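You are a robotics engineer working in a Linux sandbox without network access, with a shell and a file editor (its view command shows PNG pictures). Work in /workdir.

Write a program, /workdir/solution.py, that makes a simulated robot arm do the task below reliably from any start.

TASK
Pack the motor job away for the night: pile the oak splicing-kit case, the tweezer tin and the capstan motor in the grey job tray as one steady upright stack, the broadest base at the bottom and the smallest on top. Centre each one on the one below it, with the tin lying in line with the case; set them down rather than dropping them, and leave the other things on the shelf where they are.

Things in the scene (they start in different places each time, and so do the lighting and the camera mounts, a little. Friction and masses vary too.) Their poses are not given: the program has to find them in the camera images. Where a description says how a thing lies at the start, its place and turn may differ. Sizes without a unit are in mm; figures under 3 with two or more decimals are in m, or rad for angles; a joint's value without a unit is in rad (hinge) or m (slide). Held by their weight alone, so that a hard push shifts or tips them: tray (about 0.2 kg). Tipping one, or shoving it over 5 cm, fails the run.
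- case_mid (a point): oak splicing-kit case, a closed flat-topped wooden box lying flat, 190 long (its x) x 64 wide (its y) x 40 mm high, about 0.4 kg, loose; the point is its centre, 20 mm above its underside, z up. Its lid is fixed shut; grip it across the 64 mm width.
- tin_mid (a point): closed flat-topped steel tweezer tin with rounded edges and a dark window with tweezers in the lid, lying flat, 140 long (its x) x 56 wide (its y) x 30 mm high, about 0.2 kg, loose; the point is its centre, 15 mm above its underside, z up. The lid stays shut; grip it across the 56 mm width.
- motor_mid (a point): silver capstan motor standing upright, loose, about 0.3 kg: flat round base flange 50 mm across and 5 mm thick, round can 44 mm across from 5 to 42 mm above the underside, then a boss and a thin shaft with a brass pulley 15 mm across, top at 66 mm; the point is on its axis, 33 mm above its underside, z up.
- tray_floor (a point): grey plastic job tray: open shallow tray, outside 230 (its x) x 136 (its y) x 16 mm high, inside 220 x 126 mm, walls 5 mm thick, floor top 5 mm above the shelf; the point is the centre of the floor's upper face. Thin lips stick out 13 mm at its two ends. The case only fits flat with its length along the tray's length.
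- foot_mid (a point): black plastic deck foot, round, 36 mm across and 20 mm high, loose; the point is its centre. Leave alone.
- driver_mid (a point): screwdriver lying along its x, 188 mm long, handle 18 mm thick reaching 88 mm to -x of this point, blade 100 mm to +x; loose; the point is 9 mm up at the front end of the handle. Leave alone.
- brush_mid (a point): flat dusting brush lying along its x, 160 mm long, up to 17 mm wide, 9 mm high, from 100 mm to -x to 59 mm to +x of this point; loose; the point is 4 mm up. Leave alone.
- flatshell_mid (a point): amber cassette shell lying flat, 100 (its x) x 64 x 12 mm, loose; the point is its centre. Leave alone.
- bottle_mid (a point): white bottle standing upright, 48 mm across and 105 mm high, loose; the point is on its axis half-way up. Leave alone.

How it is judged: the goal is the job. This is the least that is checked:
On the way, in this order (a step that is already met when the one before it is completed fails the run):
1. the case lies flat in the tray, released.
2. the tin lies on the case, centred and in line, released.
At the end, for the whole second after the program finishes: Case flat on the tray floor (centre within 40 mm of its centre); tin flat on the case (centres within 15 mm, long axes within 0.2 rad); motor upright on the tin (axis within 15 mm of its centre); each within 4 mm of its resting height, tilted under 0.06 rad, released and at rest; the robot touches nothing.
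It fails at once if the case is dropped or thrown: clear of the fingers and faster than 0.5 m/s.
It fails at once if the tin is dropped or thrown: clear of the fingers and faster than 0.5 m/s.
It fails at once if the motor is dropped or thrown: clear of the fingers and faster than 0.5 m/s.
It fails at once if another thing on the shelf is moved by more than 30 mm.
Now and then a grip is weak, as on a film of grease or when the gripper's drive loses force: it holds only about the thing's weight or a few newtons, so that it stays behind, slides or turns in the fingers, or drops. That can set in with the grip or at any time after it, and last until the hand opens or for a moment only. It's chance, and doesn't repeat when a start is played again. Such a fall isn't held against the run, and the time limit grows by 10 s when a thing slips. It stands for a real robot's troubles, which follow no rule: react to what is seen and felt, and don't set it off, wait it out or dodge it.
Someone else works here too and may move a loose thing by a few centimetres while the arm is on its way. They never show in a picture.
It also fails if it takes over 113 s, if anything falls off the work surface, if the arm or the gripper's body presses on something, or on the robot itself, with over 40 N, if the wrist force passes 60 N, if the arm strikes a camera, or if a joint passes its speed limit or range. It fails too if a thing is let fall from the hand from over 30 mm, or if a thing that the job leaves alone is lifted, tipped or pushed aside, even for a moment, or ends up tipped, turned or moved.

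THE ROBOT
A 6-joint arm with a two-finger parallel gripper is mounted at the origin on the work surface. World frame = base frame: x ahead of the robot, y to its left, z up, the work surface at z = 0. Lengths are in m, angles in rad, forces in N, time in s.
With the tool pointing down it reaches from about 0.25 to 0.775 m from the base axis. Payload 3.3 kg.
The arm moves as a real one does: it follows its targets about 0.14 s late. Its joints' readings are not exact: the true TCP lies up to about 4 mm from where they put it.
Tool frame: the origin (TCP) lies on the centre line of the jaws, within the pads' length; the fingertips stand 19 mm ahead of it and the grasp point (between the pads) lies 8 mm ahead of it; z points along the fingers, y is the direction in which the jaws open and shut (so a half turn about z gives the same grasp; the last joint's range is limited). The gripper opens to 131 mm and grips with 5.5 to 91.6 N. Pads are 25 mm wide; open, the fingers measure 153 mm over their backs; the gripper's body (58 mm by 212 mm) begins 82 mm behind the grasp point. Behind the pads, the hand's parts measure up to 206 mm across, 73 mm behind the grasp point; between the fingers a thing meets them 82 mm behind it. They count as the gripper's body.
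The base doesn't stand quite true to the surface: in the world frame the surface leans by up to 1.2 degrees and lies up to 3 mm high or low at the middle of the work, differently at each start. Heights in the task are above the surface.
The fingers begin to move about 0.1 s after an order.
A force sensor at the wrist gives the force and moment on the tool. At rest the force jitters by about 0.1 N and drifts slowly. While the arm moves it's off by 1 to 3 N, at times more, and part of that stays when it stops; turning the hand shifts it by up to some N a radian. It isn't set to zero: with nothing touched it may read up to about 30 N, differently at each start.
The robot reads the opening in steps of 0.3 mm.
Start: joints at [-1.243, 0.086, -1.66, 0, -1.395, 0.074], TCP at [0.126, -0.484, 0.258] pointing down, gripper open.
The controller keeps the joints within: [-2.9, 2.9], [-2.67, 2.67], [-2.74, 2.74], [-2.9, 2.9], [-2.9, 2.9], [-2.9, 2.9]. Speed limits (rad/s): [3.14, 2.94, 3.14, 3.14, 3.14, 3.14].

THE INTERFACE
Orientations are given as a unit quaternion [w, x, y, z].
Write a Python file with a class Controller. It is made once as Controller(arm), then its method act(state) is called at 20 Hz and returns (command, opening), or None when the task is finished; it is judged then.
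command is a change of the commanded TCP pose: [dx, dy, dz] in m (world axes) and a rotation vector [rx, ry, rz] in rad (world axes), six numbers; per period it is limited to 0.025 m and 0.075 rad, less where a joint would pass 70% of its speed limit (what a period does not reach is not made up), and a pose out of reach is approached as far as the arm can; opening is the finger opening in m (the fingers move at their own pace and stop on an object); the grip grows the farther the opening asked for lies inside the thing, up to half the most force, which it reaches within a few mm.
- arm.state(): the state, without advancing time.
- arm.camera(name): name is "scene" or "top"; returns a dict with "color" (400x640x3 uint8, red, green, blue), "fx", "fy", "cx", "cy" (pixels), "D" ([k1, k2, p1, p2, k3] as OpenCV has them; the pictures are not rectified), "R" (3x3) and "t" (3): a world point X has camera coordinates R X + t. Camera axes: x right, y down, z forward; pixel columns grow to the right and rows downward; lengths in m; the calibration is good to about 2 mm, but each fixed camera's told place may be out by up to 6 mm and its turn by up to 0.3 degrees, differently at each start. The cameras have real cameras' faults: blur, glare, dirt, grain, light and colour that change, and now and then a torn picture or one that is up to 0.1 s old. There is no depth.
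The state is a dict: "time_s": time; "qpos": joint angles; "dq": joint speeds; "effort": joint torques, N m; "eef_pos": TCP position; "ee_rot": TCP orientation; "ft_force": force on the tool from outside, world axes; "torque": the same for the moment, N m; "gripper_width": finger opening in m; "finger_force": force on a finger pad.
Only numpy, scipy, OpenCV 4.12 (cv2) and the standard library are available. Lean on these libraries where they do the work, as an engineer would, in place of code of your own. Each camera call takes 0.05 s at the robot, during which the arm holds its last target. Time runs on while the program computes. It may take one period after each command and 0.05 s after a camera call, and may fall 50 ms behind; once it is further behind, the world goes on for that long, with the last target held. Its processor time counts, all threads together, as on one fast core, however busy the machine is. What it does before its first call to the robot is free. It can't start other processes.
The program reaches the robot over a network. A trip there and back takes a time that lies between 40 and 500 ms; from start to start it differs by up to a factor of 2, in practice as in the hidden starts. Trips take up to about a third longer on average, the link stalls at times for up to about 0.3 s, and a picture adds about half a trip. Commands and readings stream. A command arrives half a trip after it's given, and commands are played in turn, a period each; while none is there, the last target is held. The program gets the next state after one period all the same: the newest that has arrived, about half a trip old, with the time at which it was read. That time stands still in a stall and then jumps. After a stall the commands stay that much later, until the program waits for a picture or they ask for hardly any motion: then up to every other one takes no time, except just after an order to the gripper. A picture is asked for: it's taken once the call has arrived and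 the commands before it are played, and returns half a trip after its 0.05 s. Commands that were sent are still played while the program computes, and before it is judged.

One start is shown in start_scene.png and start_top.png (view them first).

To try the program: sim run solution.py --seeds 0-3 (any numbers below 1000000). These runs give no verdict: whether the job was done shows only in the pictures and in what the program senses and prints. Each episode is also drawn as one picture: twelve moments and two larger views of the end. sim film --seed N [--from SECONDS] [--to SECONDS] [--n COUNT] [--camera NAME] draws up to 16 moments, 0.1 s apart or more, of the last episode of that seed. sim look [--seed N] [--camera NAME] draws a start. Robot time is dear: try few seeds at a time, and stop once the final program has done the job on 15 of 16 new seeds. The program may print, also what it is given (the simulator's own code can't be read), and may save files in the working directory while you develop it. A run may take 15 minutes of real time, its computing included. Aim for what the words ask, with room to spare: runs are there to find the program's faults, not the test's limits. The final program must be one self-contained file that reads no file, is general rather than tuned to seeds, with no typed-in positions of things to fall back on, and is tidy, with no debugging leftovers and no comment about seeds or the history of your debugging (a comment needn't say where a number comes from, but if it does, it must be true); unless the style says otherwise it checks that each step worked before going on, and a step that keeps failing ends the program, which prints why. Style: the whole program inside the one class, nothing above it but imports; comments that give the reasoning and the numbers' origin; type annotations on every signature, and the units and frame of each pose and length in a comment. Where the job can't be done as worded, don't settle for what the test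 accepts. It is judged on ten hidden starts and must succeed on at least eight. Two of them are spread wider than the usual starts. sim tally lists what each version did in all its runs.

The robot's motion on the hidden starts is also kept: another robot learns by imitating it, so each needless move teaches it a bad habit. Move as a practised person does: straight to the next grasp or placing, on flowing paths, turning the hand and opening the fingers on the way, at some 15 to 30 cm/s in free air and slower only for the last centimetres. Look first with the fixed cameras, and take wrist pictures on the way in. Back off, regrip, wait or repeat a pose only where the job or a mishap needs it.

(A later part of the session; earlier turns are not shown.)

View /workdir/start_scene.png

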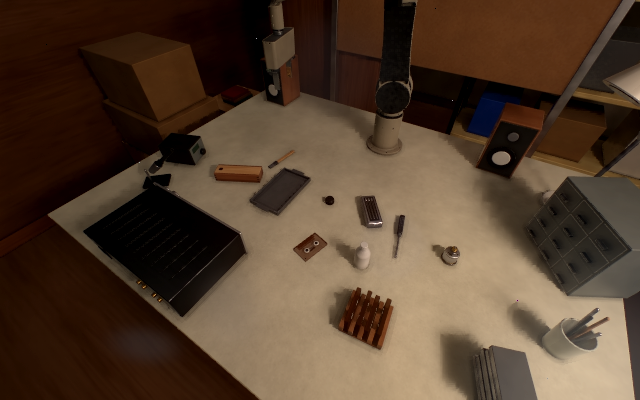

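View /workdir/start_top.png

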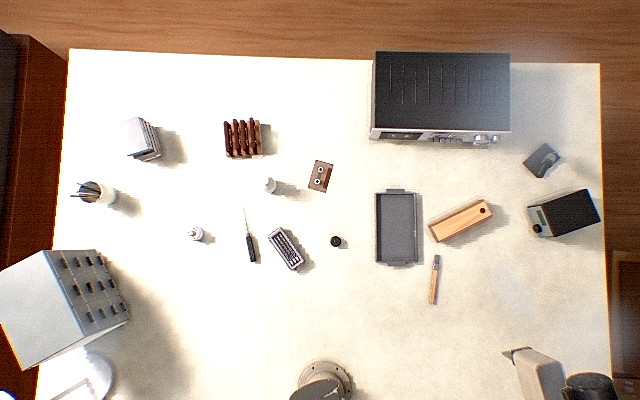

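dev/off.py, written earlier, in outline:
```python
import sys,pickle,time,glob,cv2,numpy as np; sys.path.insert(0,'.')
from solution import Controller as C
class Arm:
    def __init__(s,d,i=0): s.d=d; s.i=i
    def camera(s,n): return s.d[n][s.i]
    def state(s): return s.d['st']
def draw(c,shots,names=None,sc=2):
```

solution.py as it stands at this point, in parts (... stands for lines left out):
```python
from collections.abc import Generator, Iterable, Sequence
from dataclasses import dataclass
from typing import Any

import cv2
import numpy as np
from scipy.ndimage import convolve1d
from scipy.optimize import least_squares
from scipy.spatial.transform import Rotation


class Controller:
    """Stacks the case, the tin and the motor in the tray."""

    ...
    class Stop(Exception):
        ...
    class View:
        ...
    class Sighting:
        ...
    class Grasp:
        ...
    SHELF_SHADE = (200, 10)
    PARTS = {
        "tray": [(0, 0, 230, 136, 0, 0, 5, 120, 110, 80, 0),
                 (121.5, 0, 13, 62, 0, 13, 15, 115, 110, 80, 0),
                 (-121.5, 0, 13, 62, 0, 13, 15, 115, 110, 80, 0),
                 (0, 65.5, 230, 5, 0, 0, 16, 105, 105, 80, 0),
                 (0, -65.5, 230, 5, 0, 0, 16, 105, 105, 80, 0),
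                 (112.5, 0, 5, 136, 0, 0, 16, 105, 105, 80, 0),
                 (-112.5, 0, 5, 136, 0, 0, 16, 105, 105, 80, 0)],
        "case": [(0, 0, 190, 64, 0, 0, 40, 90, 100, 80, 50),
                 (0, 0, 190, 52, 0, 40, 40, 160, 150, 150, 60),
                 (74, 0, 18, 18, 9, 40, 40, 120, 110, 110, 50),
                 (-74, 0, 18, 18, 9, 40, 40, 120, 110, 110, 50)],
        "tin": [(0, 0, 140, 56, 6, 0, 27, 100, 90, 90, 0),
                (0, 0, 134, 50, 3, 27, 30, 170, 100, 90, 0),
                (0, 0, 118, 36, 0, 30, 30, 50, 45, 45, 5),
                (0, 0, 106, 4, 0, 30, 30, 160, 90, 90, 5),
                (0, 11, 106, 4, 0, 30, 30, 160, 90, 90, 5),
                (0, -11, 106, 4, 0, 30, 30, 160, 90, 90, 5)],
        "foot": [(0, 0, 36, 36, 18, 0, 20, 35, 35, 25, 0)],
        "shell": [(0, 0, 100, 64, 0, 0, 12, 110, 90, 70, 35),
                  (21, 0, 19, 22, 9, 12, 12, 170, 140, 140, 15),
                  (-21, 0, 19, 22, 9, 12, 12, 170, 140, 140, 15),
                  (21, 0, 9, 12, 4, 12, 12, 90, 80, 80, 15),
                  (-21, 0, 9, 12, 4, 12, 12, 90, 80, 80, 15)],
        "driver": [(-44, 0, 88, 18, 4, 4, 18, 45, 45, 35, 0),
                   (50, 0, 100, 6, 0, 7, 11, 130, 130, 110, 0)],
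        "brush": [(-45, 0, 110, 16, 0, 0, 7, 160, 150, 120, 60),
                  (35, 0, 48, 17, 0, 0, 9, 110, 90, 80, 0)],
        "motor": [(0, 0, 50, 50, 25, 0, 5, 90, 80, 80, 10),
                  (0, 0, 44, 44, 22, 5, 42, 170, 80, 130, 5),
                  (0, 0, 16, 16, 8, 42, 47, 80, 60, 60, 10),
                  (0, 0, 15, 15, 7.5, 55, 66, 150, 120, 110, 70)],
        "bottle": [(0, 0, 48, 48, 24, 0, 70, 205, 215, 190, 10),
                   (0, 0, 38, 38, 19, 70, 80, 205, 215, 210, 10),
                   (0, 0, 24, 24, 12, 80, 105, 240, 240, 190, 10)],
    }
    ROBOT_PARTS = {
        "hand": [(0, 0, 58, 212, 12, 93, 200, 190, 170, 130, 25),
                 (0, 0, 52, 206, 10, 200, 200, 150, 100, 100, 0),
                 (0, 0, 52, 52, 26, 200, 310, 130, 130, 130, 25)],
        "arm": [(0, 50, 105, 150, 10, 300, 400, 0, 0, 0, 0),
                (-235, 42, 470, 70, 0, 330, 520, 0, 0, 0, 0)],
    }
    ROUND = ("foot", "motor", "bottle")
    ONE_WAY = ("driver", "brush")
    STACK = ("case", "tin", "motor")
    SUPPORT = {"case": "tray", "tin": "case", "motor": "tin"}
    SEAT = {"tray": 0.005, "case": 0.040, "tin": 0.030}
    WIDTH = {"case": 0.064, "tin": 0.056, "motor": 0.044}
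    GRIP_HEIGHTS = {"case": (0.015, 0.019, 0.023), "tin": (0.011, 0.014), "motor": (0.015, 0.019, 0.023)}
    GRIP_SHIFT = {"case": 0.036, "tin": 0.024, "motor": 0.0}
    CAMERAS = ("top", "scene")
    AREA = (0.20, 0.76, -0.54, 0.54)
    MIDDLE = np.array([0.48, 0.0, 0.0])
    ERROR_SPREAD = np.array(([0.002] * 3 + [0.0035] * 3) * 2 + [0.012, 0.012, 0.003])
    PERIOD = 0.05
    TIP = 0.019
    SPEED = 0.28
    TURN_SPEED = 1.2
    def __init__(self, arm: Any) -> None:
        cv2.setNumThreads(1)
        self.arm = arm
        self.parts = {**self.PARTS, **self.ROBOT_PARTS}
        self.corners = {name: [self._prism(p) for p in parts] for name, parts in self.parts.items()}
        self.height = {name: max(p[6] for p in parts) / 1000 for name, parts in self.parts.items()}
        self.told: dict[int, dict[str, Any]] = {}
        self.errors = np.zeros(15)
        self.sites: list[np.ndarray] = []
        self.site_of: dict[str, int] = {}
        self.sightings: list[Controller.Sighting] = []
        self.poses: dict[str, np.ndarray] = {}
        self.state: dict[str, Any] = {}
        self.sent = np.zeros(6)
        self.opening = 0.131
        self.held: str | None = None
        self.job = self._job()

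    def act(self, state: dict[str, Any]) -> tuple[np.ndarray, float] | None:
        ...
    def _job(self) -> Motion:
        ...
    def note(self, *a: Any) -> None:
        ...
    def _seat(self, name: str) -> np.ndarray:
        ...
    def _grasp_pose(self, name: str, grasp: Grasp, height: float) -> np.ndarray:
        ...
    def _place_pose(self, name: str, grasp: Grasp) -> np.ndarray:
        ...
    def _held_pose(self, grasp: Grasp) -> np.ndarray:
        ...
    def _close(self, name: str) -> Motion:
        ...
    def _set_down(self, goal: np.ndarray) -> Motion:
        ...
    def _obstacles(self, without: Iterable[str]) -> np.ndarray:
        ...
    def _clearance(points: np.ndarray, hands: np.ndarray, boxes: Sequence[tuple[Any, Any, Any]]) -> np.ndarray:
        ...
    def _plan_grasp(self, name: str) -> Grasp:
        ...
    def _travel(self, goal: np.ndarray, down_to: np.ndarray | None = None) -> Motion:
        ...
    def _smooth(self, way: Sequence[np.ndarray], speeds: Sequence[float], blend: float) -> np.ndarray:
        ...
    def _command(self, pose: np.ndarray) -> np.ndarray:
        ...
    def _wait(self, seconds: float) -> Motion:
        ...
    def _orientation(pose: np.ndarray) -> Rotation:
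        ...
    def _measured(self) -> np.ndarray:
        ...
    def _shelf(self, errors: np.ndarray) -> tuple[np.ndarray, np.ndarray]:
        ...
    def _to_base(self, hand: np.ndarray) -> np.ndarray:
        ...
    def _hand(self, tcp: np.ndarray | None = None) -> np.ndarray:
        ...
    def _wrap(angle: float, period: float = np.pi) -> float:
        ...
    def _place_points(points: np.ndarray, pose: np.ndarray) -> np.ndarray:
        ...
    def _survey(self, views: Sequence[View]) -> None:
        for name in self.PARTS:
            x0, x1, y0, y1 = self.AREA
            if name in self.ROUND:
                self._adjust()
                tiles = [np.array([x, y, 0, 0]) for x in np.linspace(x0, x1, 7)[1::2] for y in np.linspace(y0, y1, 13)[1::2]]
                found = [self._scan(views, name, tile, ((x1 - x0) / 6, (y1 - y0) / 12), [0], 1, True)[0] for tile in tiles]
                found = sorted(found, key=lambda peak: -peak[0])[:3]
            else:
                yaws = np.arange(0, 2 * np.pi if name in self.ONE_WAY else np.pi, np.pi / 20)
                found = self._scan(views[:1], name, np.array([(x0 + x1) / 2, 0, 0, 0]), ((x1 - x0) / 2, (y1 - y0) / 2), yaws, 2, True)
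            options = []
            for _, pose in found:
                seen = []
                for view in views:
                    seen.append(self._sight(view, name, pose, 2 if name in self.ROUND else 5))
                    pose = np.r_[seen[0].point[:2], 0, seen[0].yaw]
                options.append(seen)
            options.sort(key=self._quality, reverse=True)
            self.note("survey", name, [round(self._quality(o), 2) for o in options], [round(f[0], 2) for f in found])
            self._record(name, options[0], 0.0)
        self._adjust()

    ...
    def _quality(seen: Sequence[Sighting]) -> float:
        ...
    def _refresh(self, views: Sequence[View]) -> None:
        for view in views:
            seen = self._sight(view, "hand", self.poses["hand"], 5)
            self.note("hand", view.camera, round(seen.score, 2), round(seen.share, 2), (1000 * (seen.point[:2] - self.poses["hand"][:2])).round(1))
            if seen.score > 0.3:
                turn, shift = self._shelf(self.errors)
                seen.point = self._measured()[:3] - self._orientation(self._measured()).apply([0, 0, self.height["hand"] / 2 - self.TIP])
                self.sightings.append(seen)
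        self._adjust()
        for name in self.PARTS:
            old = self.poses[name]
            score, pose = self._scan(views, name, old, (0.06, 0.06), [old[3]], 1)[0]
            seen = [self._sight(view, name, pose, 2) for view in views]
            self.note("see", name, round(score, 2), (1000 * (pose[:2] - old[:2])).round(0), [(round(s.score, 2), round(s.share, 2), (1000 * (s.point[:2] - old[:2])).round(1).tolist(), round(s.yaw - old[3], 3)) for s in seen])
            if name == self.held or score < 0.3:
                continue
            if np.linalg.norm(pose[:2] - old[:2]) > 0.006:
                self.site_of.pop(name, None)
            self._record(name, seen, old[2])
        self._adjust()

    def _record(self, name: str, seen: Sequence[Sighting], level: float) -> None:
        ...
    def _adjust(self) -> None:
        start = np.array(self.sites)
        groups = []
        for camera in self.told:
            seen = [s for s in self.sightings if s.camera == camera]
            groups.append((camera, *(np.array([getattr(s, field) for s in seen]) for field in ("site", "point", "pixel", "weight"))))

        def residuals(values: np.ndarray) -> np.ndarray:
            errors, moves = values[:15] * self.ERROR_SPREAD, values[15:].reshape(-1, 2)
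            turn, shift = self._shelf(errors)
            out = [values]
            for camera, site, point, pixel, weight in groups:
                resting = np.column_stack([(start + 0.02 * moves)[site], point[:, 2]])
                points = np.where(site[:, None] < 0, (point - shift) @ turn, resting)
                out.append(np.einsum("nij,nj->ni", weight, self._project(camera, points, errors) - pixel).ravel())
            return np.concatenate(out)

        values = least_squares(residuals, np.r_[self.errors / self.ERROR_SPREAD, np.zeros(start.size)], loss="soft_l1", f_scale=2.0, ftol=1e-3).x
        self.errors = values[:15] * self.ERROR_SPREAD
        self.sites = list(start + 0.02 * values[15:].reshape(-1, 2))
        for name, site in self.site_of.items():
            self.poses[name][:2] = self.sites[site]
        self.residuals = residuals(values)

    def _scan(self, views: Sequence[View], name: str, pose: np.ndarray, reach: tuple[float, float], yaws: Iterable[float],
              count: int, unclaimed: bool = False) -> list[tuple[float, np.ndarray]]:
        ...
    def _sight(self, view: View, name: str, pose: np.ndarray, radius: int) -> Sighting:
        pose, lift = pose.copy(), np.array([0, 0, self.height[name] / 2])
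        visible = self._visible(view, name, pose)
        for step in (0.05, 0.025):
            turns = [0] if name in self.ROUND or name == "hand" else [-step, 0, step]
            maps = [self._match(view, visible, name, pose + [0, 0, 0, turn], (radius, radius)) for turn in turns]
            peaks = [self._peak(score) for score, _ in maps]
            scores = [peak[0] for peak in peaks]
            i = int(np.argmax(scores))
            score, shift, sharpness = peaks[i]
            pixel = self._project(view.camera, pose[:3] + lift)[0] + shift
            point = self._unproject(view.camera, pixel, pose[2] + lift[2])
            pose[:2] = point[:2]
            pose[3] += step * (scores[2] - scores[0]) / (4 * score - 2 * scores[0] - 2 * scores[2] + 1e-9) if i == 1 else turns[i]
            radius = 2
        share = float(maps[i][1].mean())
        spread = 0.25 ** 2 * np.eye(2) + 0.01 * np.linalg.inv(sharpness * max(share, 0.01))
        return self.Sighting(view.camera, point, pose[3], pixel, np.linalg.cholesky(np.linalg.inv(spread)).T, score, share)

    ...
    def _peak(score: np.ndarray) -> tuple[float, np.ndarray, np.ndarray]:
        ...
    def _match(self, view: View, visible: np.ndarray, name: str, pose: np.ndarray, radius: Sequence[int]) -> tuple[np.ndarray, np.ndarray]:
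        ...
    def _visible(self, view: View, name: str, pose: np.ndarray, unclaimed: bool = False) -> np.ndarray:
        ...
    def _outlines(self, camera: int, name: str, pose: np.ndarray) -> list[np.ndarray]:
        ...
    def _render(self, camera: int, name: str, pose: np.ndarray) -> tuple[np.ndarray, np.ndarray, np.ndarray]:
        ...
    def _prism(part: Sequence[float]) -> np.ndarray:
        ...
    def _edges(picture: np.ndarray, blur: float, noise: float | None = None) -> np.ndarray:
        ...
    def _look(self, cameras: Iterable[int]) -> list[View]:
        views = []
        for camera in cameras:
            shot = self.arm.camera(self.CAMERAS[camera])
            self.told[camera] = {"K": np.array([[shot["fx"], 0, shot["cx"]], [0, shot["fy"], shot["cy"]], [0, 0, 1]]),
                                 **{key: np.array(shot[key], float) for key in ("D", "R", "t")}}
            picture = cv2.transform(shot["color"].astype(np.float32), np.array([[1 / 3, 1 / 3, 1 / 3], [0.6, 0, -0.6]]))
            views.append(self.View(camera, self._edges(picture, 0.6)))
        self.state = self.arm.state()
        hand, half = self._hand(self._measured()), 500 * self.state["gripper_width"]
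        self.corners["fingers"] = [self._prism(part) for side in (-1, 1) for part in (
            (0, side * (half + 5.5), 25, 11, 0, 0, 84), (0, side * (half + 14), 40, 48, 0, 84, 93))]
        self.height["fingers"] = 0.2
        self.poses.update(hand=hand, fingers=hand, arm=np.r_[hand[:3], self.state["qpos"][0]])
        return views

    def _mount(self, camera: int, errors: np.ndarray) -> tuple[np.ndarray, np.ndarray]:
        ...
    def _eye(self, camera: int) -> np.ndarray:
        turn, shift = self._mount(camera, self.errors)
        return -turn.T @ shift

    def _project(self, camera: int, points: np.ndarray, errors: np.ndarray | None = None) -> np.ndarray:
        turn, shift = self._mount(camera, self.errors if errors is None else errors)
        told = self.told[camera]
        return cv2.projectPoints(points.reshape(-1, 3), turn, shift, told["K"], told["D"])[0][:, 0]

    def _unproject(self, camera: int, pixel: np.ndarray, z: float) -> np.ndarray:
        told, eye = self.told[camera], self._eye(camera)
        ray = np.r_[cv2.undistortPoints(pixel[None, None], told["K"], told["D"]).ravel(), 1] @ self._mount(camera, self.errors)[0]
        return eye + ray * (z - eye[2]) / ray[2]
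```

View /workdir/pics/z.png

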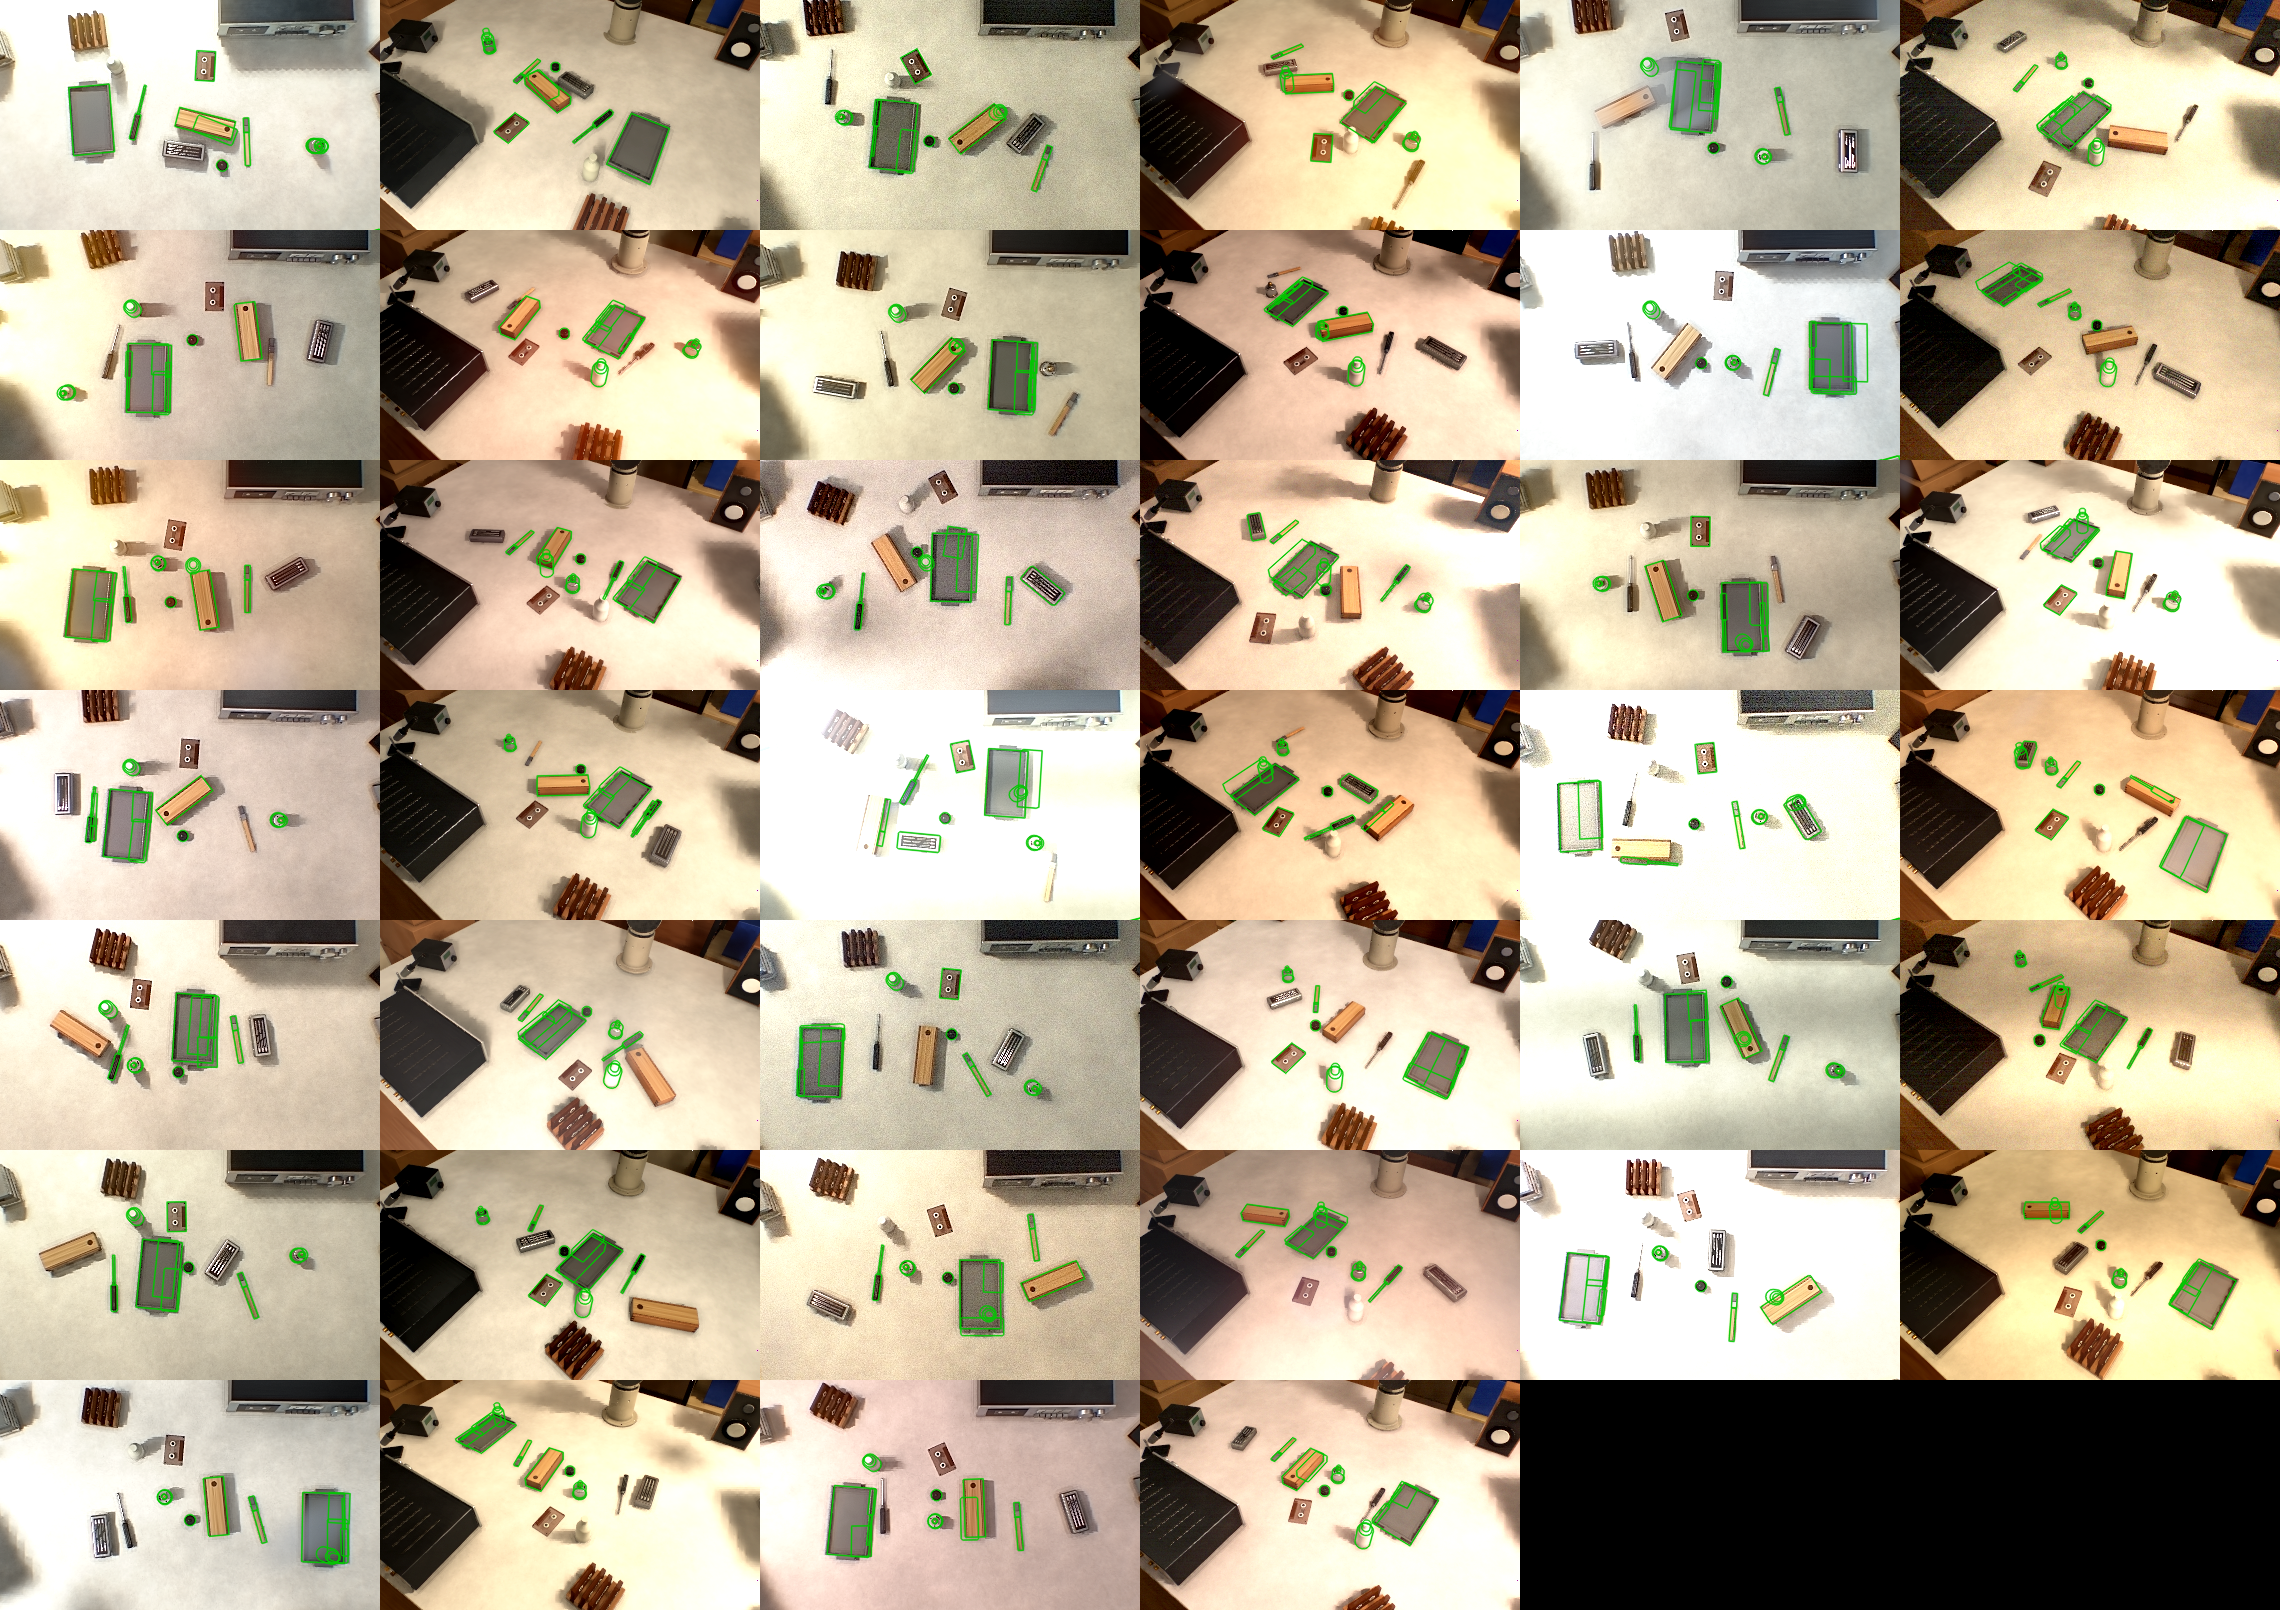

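```bash
cd /workdir; cat > dev/t.py <<'E'
import sys; sys.path.insert(0,'dev')
from off import *
import cProfile,pstats
pr=cProfile.Profile(); pr.enable(); c=survey(2); pr.disable(); pstats.Stats(pr).sort_stats('tottime').print_stats(12)
for n in c.notes: print(n)
for n in list(c.poses):
    if n not in('tray','hand','arm','fingers'): del c.poses[n]
v=c.views[0]; p=np.array([.48,0,0,2.0]); vis=c._visible(v,'case',p,True)
s,sh=c._match(v,vis,'case',p,(170,90)); print(s.max(),sh.max(),sh.min(),s.dtype)
cv2.imwrite('pics/z.png',np.vstack([s*255,sh*255]))
E
OPENBLAS_NUM_THREADS=1 python3 dev/t.py
```

```text
         396444 function calls (396377 primitive calls) in 7.202 seconds

   Ordered by: internal time
   List reduced from 343 to 12 due to restriction <12>

   ncalls  tottime  percall  cumtime  percall filename:lineno(function)
     3584    3.951    0.001    3.951    0.001 {matchTemplate}
     3056    0.657    0.000    0.657    0.000 {projectPoints}
     3136    0.394    0.000    0.394    0.000 {warpAffine}
     6996    0.252    0.000    0.252    0.000 {Rodrigues}
      650    0.200    0.000    0.200    0.000 {remap}
      448    0.160    0.000    5.266    0.012 /workdir/solution.py:518(_match)
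      896    0.100    0.000    3.107    0.003 {built-in method builtins.sum}
       60    0.077    0.001    3.452    0.058 /workdir/solution.py:457(_scan)
     3772    0.063    0.000    0.324    0.000 /workdir/solution.py:348(_shelf)
     3224    0.062    0.000    0.438    0.000 /workdir/solution.py:601(_mount)
      547    0.058    0.000    0.520    0.001 /workdir/solution.py:440(residuals)


('survey', 'tray', [0.52, 0.24], [0.4, 0.22])
('survey', 'case', [0.28, 0.22], [0.61, 0.55])
('survey', 'tin', [0.37, 0.35], [0.66, 0.66])
('survey', 'foot', [0.77, 0.4, 0.37], [0.71, 0.6, 0.56])
('survey', 'shell', [0.58, 0.58], [0.64, 0.61])
('survey', 'driver', [0.68, 0.58], [0.68, 0.66])
('survey', 'brush', [0.73, 0.61], [0.6, 0.59])
('survey', 'motor', [0.54, 0.19, 0.19], [0.5, 0.49, 0.49])
('survey', 'bottle', [0.35, 0.24, 0.21], [0.31, 0.2, 0.2])
0.57146966 1.0000004 0.2732857 float32
[ WARN:0@7.742] global loadsave.cpp:1063 imwrite_ Unsupported depth image for selected encoder is fallbacked to CV_8U.
```

```bash
cd /workdir; cat > dev/t.py <<'E'
import cv2,numpy as np,timeit,scipy.fft as sf
cv2.setNumThreads(1)
def T(s,f,n=50): print(s,'%.3f ms'%(min(timeit.repeat(f,number=n,repeat=3))/n*1e3))
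for (h,w),(ry,rx) in(((70,70),(2,2)),((70,70),(5,5)),((30,30),(2,2)),((36,36),(10,10)),((36,36),(45,85)),((14,14),(18,18))):
    A=np.random.rand(6,h+2*ry,w+2*rx).astype('f');B=np.random.rand(6,h,w).astype('f')
    print(h,w,ry,rx)
    T(' per-ch',lambda:sum(cv2.matchTemplate(a,b,2) for a,b in zip(A,B)))
    sh=[sf.next_fast_len(n,True) for n in A.shape[1:]]; FA=sf.rfft2(A,sh)
    T(' fft',lambda:sf.irfft2((FA*sf.rfft2(B,sh).conj()).sum(0),sh))
    if ry<12:
        V=np.lib.stride_tricks.sliding_window_view(A,(h,w),axis=(1,2))
        T(' einsum',lambda:np.einsum('cijkl,ckl->ij',V,B))
X=np.random.rand(100,3);K=np.eye(3);D=np.zeros(5);r=np.zeros(3)
T('proj',lambda:cv2.projectPoints(X,K,r,K,D));T('proj',lambda:cv2.projectPoints(X[:1],r,r,K,D));T('rod',lambda:cv2.Rodrigues(X[0]))
E
OPENBLAS_NUM_THREADS=1 python3 dev/t.py
```

```text
70 70 2 2
 per-ch 14.622 ms
 fft 0.291 ms
 einsum 0.328 ms
70 70 5 5
 per-ch 15.589 ms
 fft 0.297 ms
 einsum 1.251 ms
30 30 2 2
 per-ch 7.246 ms
 fft 0.088 ms
 einsum 0.125 ms
36 36 10 10
 per-ch 11.373 ms
 fft 0.160 ms
 einsum 1.640 ms
36 36 45 85
 per-ch 1.723 ms
 fft 1.308 ms
14 14 18 18
 per-ch 0.295 ms
 fft 0.131 ms
proj 0.192 ms
proj 0.120 ms
rod 0.031 ms
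```

```bash
cd /workdir; python3 - <<'E'
import re
s=open('solution.py').read()
def rep(name,new):
    global s
    m=re.search(r'(    @staticmethod\n)?    def %s\(.*?(?=\n    (def |@|# ---)|\Z)'%name,s,re.S)
    s=s[:m.start()]+new.strip('\n')+'\n'+s[m.end():]
s=s.replace("from scipy.ndimage","from scipy import fft\nfrom scipy.ndimage").replace("import least_squares","import least_squares")
rep('_match','''
    def _match(self, view: View, visible: np.ndarray, name: str, pose: np.ndarray, yaws: Sequence[float],
               radius: Sequence[int], shrink: int) -> tuple[np.ndarray, np.ndarray]:
        outlines = [self._outlines(view.camera, name, np.r_[pose[:3], yaw]) for yaw in yaws]
        pixels = np.vstack([outline for parts in outlines for outline in parts])
        corner = np.floor(pixels.min(axis=0)).astype(int) - 4
        size = (np.ceil(pixels.max(axis=0)).astype(int) + 5 - corner) // shrink + 1
        window = size + 2 * np.array(radius)
        shape = [fft.next_fast_len(int(n), real=True) for n in window[::-1]]
        cut = np.column_stack([np.eye(2), shrink * np.array(radius) - corner])
        visible, *edges = (cv2.resize(cv2.warpAffine(layer, cut, shrink * window, flags=cv2.INTER_NEAREST), window, interpolation=cv2.INTER_AREA)
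                           for layer in (visible, *view.edges))
        edges = np.array(edges) * visible
        seen = fft.rfft2(np.array([*edges, visible, (edges ** 2).sum(axis=0)]), shape)
        scores, shares = [], []
        for parts in outlines:
            picture, region = self._render(view.camera, name, [outline - corner for outline in parts], shrink * size)
            region, *model = (cv2.resize(layer, size, interpolation=cv2.INTER_AREA) for layer in (region, *self._edges(picture, 0.8, 6.0)))
            energy = np.square(model).sum(axis=0)
            product = seen * fft.rfft2(np.array([*model, energy, region]) / energy.sum(), shape).conj()
            product[5] = product[:6].sum(axis=0)
            agreement, share, clutter = fft.irfft2(product[5:], shape)[:, :2 * radius[1] + 1, :2 * radius[0] + 1]
            share = np.maximum(share, 0.01)
            scores.append(agreement / np.sqrt((0.9 * share + 0.1) * (np.maximum(clutter, 0) + 0.3 * share + 0.03)))
            shares.append(share)
        return np.array(scores), np.array(shares)
''')
rep('_render','''
    def _render(self, camera: int, name: str, outlines: Sequence[np.ndarray], size: np.ndarray) -> tuple[np.ndarray, np.ndarray]:
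        picture = np.zeros((4 * size[1], 4 * size[0], 2), np.uint8)
        cv2.rectangle(picture, (0, 0), 4 * size, self.SHELF_SHADE, -1)
        region = np.zeros(size[::-1], np.float32)
        for part, outline in zip(self.parts[name], outlines):
            fine = np.round((outline * 4 + 1.5) * 16).astype(np.int32)
            cv2.fillConvexPoly(picture, cv2.convexHull(fine), (part[9], part[10]), shift=4)
            cv2.fillConvexPoly(picture, fine[len(fine) // 2:], (part[7 + camera], part[10]), shift=4)
            cv2.fillConvexPoly(region, cv2.convexHull(outline.round().astype(np.int32)), 1)
        picture = cv2.resize(picture, size, interpolation=cv2.INTER_AREA)
        return picture.astype(np.float32), cv2.dilate(region, np.ones((3, 3), np.uint8))
''')
rep('_scan','''
    def _scan(self, views: Sequence[View], name: str, centres: Sequence[np.ndarray], reach: tuple[float, float],
              yaws: Sequence[float], count: int) -> list[tuple[float, np.ndarray]]:
        shrink = 1 if name in self.ROUND else 2
        x, y = (0.003 * np.arange(-round(r / 0.003), round(r / 0.003) + 1) for r in reach)
        knots = np.stack(np.meshgrid(np.linspace(x[0], x[-1], 8), np.linspace(y[0], y[-1], 8), self.height[name] / 2), axis=-1)
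        cells = np.stack(np.meshgrid(np.linspace(0, 7, len(x)), np.linspace(0, 7, len(y))), axis=-1).astype(np.float32)
        level = centres[0][2]
        others = [other for other, at in self.poses.items() if other != name and at[2] > level - 0.002]
        masks = [self._visible(view, others) for view in views]
        peaks = []
        for centre in centres:
            evidence, shares = 0.0, 0.0
            for view, visible in zip(views, masks):
                shifts = (self._project(view.camera, centre[:3] + knots) - self._project(view.camera, centre[:3] + [0, 0, self.height[name] / 2])) / shrink
                radius = np.ceil(np.abs(shifts).max(axis=0)).astype(int) + 1
                lookup = cv2.remap((shifts + radius).reshape(8, 8, 2).astype(np.float32), cells, None, cv2.INTER_LINEAR)
                score, share = (np.array([cv2.remap(layer, lookup, None, cv2.INTER_LINEAR) for layer in maps])
                                for maps in self._match(view, visible, name, centre, yaws, radius, shrink))
                evidence, shares = evidence + score * share, shares + share
            evidence = evidence / np.sqrt(shares * len(views))
            best = evidence.max(axis=0)
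            for _ in range(count):
                _, score, _, (column, row) = cv2.minMaxLoc(best)
                peaks.append((score, np.array([centre[0] + x[column], centre[1] + y[row], level, yaws[evidence[:, row, column].argmax()]])))
                cv2.circle(best, (column, row), 15, -1, -1)
        return sorted(peaks, key=lambda peak: -peak[0])
''')
rep('_visible','''
    def _visible(self, view: View, others: Iterable[str]) -> np.ndarray:
        hidden = np.zeros(view.edges.shape[1:], np.uint8)
        for other in others:
            for outline in self._outlines(view.camera, other, self.poses[other]):
                cv2.fillConvexPoly(hidden, cv2.convexHull(outline.round().astype(np.int32)), 1)
        return (1 - cv2.dilate(hidden, np.ones((3, 3), np.uint8))).astype(np.float32)
''')
s=s.replace('''        visible = self._visible(view, name, pose)
''','''        top = pose[2] + self.height[name]
        visible = self._visible(view, [other for other, at in self.poses.items() if other != name and at[2] + self.height[other] > top])
''')
s=s.replace('''            maps = [self._match(view, visible, name, pose + [0, 0, 0, turn], (radius, radius)) for turn in turns]
            peaks = [self._peak(score) for score, _ in maps]
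''','''            maps, shares = self._match(view, visible, name, pose, pose[3] + np.array(turns), (radius, radius), 1)
            peaks = [self._peak(score) for score in maps]
''').replace("float(maps[i][1].mean())","float(shares[i].mean())").replace("max(share, 0.01)","share")
s=s.replace('''[self._scan(views, name, tile, ((x1 - x0) / 6, (y1 - y0) / 12), [0], 1, True)[0] for tile in tiles]
                found = sorted(found, key=lambda peak: -peak[0])[:3]''','''self._scan(views, name, tiles, ((x1 - x0) / 4, (y1 - y0) / 8), [0], 1)[:2]''').replace("np.linspace(x0, x1, 7)","np.linspace(x0, x1, 5)").replace("np.linspace(y0, y1, 13)","np.linspace(y0, y1, 9)")
s=s.replace("np.array([(x0 + x1) / 2, 0, 0, 0]), ((x1 - x0) / 2, (y1 - y0) / 2), yaws, 2, True)","[np.array([(x0 + x1) / 2, 0, 0, 0])], ((x1 - x0) / 2, (y1 - y0) / 2), yaws, 2)").replace("np.pi / 20","np.pi / 16")
s=s.replace("self._scan(views, name, old, (0.06","self._scan(views, name, [old], (0.06")
s=s.replace('''                self._adjust()
                tiles''','''                if name == "foot":
                    self._adjust()
                tiles''')
# order: foot after the long things
a=s.index('        "foot": [(');b=s.index('        "shell": [');f=s[a:b]; s=s[:a]+s[b:]; s=s.replace('        "motor": [(0, 0, 50',f+'        "motor": [(0, 0, 50')
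s=s.replace('''        values = least_squares(residuals, np.r_[self.errors / self.ERROR_SPREAD, np.zeros(start.size)], loss="soft_l1", f_scale=2.0, ftol=1e-3).x
''','''        guess = np.r_[self.errors / self.ERROR_SPREAD, np.zeros(start.size)]
        slopes = approx_fprime(guess, residuals, 1e-3)
        values = least_squares(residuals, guess, lambda _: slopes.copy(), loss="soft_l1", f_scale=2.0, ftol=1e-3).x
''').replace("import least_squares","import approx_fprime, least_squares")
s=s.replace('''        turn, shift = self._mount(camera, self.errors if errors is None else errors)
''','''        turn, shift = self.mounts[camera] if errors is None else self._mount(camera, errors)
''').replace("turn, shift = self._mount(camera, self.errors)\n","turn, shift = self.mounts[camera]\n").replace("self._mount(camera, self.errors)[0]","self.mounts[camera][0]")
s=s.replace("        self.sites = list(start","        self.mounts = {camera: self._mount(camera, self.errors) for camera in self.told}\n        self.sites = list(start")
s=s.replace("            picture = cv2.transform(","            self.mounts[camera] = self._mount(camera, self.errors)\n            picture = cv2.transform(")
s=s.replace("        self.errors = np.zeros(15)\n","        self.errors = np.zeros(15)\n        self.mounts: dict[int, tuple[np.ndarray, np.ndarray]] = {}\n")
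open('solution.py','w').write(s)
E
export OPENBLAS_NUM_THREADS=1; python3 dev/off.py; cat > dev/t.py <<'E'
import sys; sys.path.insert(0,'dev')
from off import *
import cProfile,pstats
pr=cProfile.Profile(); pr.enable(); c=survey(2); pr.disable(); pstats.Stats(pr).sort_stats('cumtime').print_stats(25)
E
python3 dev/t.py | cut -c1-150
```

View /workdir/pics/z.png

```text
0 2.07s tra 0.67/0.25 cas 0.67/0.59 tin 0.55/0.30 she 0.67/0.54 dri 0.83/0.56 bru 0.77/0.63 foo 0.82/0.52 mot 0.69/0.34 bot 0.27/0.27 res 2.62 [-0.44 -0.29 -1.37]
1 1.74s tra 0.59/0.20 cas 0.69/0.61 tin 0.67/0.29 she 0.65/0.49 dri 0.72/0.49 bru 0.71/0.56 foo 0.78/0.67 mot 0.60/0.29 bot 0.32/0.23 res 0.46 [ 1.1  -0.51 -0.38]
2 1.67s tra 0.52/0.25 cas 0.72/0.52 tin 0.56/0.29 she 0.61/0.53 dri 0.71/0.53 bru 0.73/0.63 foo 0.78/0.50 mot 0.54/0.30 bot 0.34/0.18 res 2.11 [ 1.17 -0.13  1.95]
3 1.64s tra 0.60/0.25 cas 0.65/0.28 tin 0.54/0.30 she 0.66/0.56 dri 0.69/0.57 bru 0.63/0.60 foo 0.78/0.45 mot 0.58/0.31 bot 0.30/0.22 res 1.96 [ 1.1  -1.54 -1.4 ]
4 1.55s tra 0.68/0.45 cas 0.68/0.50 tin 0.66/0.32 she 0.65/0.57 dri 0.76/0.56 bru 0.76/0.59 foo 0.78/0.50 mot 0.60/0.35 bot 0.30/0.20 res 0.51 [ 0.62 -0.57  0.17]
5 1.22s tra 0.64/0.53 cas 0.64/0.24 tin 0.59/0.33 she 0.64/0.63 dri 0.80/0.59 bru 0.73/0.60 foo 0.75/0.75 mot 0.67/0.67 bot 0.26/0.20 res 0.91 [ 0.44 -0.16 -0.27]
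6 1.54s tra 0.60/0.30 cas 0.68/0.60 tin 0.68/0.30 she 0.66/0.57 dri 0.67/0.58 bru 0.77/0.68 foo 0.81/0.61 mot 0.56/0.36 bot 0.25/0.24 res 0.35 [0.27 0.19 0.97]
7 1.30s tra 0.56/0.23 cas 0.73/0.44 tin 0.72/0.30 she 0.60/0.43 dri 0.76/0.55 bru 0.74/0.61 foo 0.73/0.47 mot 0.57/0.56 bot 0.24/0.19 res 0.52 [ 0.18  0.79 -0.57]
8 1.18s tra 0.62/0.28 cas 0.71/0.59 tin 0.57/0.28 she 0.65/0.52 dri 0.72/0.55 bru 0.72/0.59 foo 0.74/0.74 mot 0.56/0.30 bot 0.28/0.21 res 1.51 [ 0.24 -0.99 -0.92]
9 1.47s tra 0.60/0.26 cas 0.66/0.50 tin 0.53/0.37 she 0.66/0.51 dri 0.74/0.57 bru 0.71/0.56 foo 0.80/0.52 mot 0.65/0.65 bot 0.34/0.25 res 1.13 [ 0.37 -0.17  0.16]
10 1.39s tra 0.66/0.30 cas 0.66/0.58 tin 0.67/0.37 she 0.62/0.52 dri 0.62/0.56 bru 0.61/0.54 foo 0.79/0.79 mot 0.56/0.26 bot 0.16/0.09 res 0.50 [-0.24 -0.15 -0.96]
11 1.22s tra 0.54/0.24 cas 0.67/0.32 tin 0.76/0.61 she 0.65/0.57 dri 0.71/0.56 bru 0.75/0.63 foo 0.79/0.79 mot 0.59/0.28 bot 0.20/0.19 res 0.31 [-0.15  0.    0.53]
12 1.21s tra 0.62/0.42 cas 0.69/0.58 tin 0.72/0.29 she 0.66/0.58 dri 0.60/0.57 bru 0.52/0.50 foo 0.76/0.46 mot 0.52/0.32 bot 0.28/0.23 res 0.77 [-0.4  -0.29 -0.81]
13 1.16s tra 0.64/0.32 cas 0.67/0.60 tin 0.58/0.30 she 0.65/0.47 dri 0.81/0.61 bru 0.75/0.65 foo 0.75/0.52 mot 0.64/0.35 bot 0.30/0.22 res 1.59 [0.27 0.09 0.49]
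14 1.23s tra 0.64/0.43 cas 0.70/0.58 tin 0.61/0.56 she 0.63/0.43 dri 0.81/0.73 bru 0.76/0.66 foo 0.80/0.50 mot 0.69/0.30 bot 0.23/0.20 res 0.47 [-0.36 -0.8  -0.98]
15 1.24s tra 0.66/0.32 cas 0.66/0.45 tin 0.66/0.54 she 0.64/0.46 dri 0.83/0.74 bru 0.77/0.69 foo 0.73/0.73 mot 0.67/0.26 bot 0.39/0.26 res 0.34 [ 0.67 -0.82 -1.21]
16 1.15s tra 0.62/0.37 cas 0.72/0.28 tin 0.70/0.27 she 0.66/0.51 dri 0.81/0.57 bru 0.77/0.65 foo 0.80/0.80 mot 0.65/0.37 bot 0.35/0.24 res 0.55 [-0.1   0.04 -2.06]
17 1.14s tra 0.60/0.25 cas 0.67/0.56 tin 0.69/0.45 she 0.60/0.60 dri 0.73/0.59 bru 0.74/0.65 foo 0.80/0.47 mot 0.59/0.30 bot 0.25/0.22 res 0.34 [-0.16 -1.55 -0.84]
18 1.07s tra 0.67/0.53 cas 0.72/0.22 tin 0.59/0.58 she 0.64/0.52 dri 0.77/0.62 bru 0.76/0.64 foo 0.80/0.80 mot 0.64/0.30 bot 0.20/0.17 res 0.91 [ 0.78 -1.03 -0.46]
19 1.08s tra 0.65/0.30 cas 0.68/0.58 tin 0.63/0.31 she 0.66/0.65 dri 0.71/0.57 bru 0.79/0.69 foo 0.79/0.75 mot 0.58/0.30 bot 0.33/0.22 res 1.65 [ 0.44 -0.29  0.94]
         181132 function calls (181068 primitive calls) in 1.237 seconds

   Ordered by: cumulative time
   List reduced from 368 to 25 due to restriction <25>

   ncalls  tottime  percall  cumtime  percall filename:lineno(function)
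        1    0.000    0.000    1.237    1.237 /workdir/dev/off.py:19(survey)
        1    0.003    0.003    1.190    1.190 /workdir/solution.py:374(_survey)
      126    0.080    0.001    0.765    0.006 /workdir/solution.py:520(_match)
        9    0.060    0.007    0.753    0.084 /workdir/solution.py:462(_scan)
       36    0.004    0.000    0.353    0.010 /workdir/solution.py:489(_sight)
      941    0.003    0.000    0.183    0.000 /workdir/solution.py:622(_project)
      941    0.162    0.000    0.162    0.000 {projectPoints}
      470    0.157    0.000    0.157    0.000 {built-in method scipy.fft._pocketfft.pypocketfft.r2c}
      597    0.005    0.000    0.151    0.000 /workdir/solution.py:553(_outlines)
      162    0.001    0.000    0.109    0.001 /workdir/solution.py:478(<genexpr>)
      346    0.031    0.000    0.105    0.000 /workdir/solution.py:580(_edges)
      344    0.017    0.000    0.093    0.000 /workdir/solution.py:558(_render)
      406    0.089    0.000    0.089    0.000 {remap}
       48    0.004    0.000    0.087    0.002 /workdir/solution.py:546(_visible)
        2    0.000    0.000    0.077    0.038 /workdir/solution.py:435(_adjust)
     1008    0.004    0.000    0.062    0.000 /workdir/solution.py:529(<genexpr>)
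       82    0.006    0.000    0.061    0.001 /workdir/solution.py:442(residuals)
```

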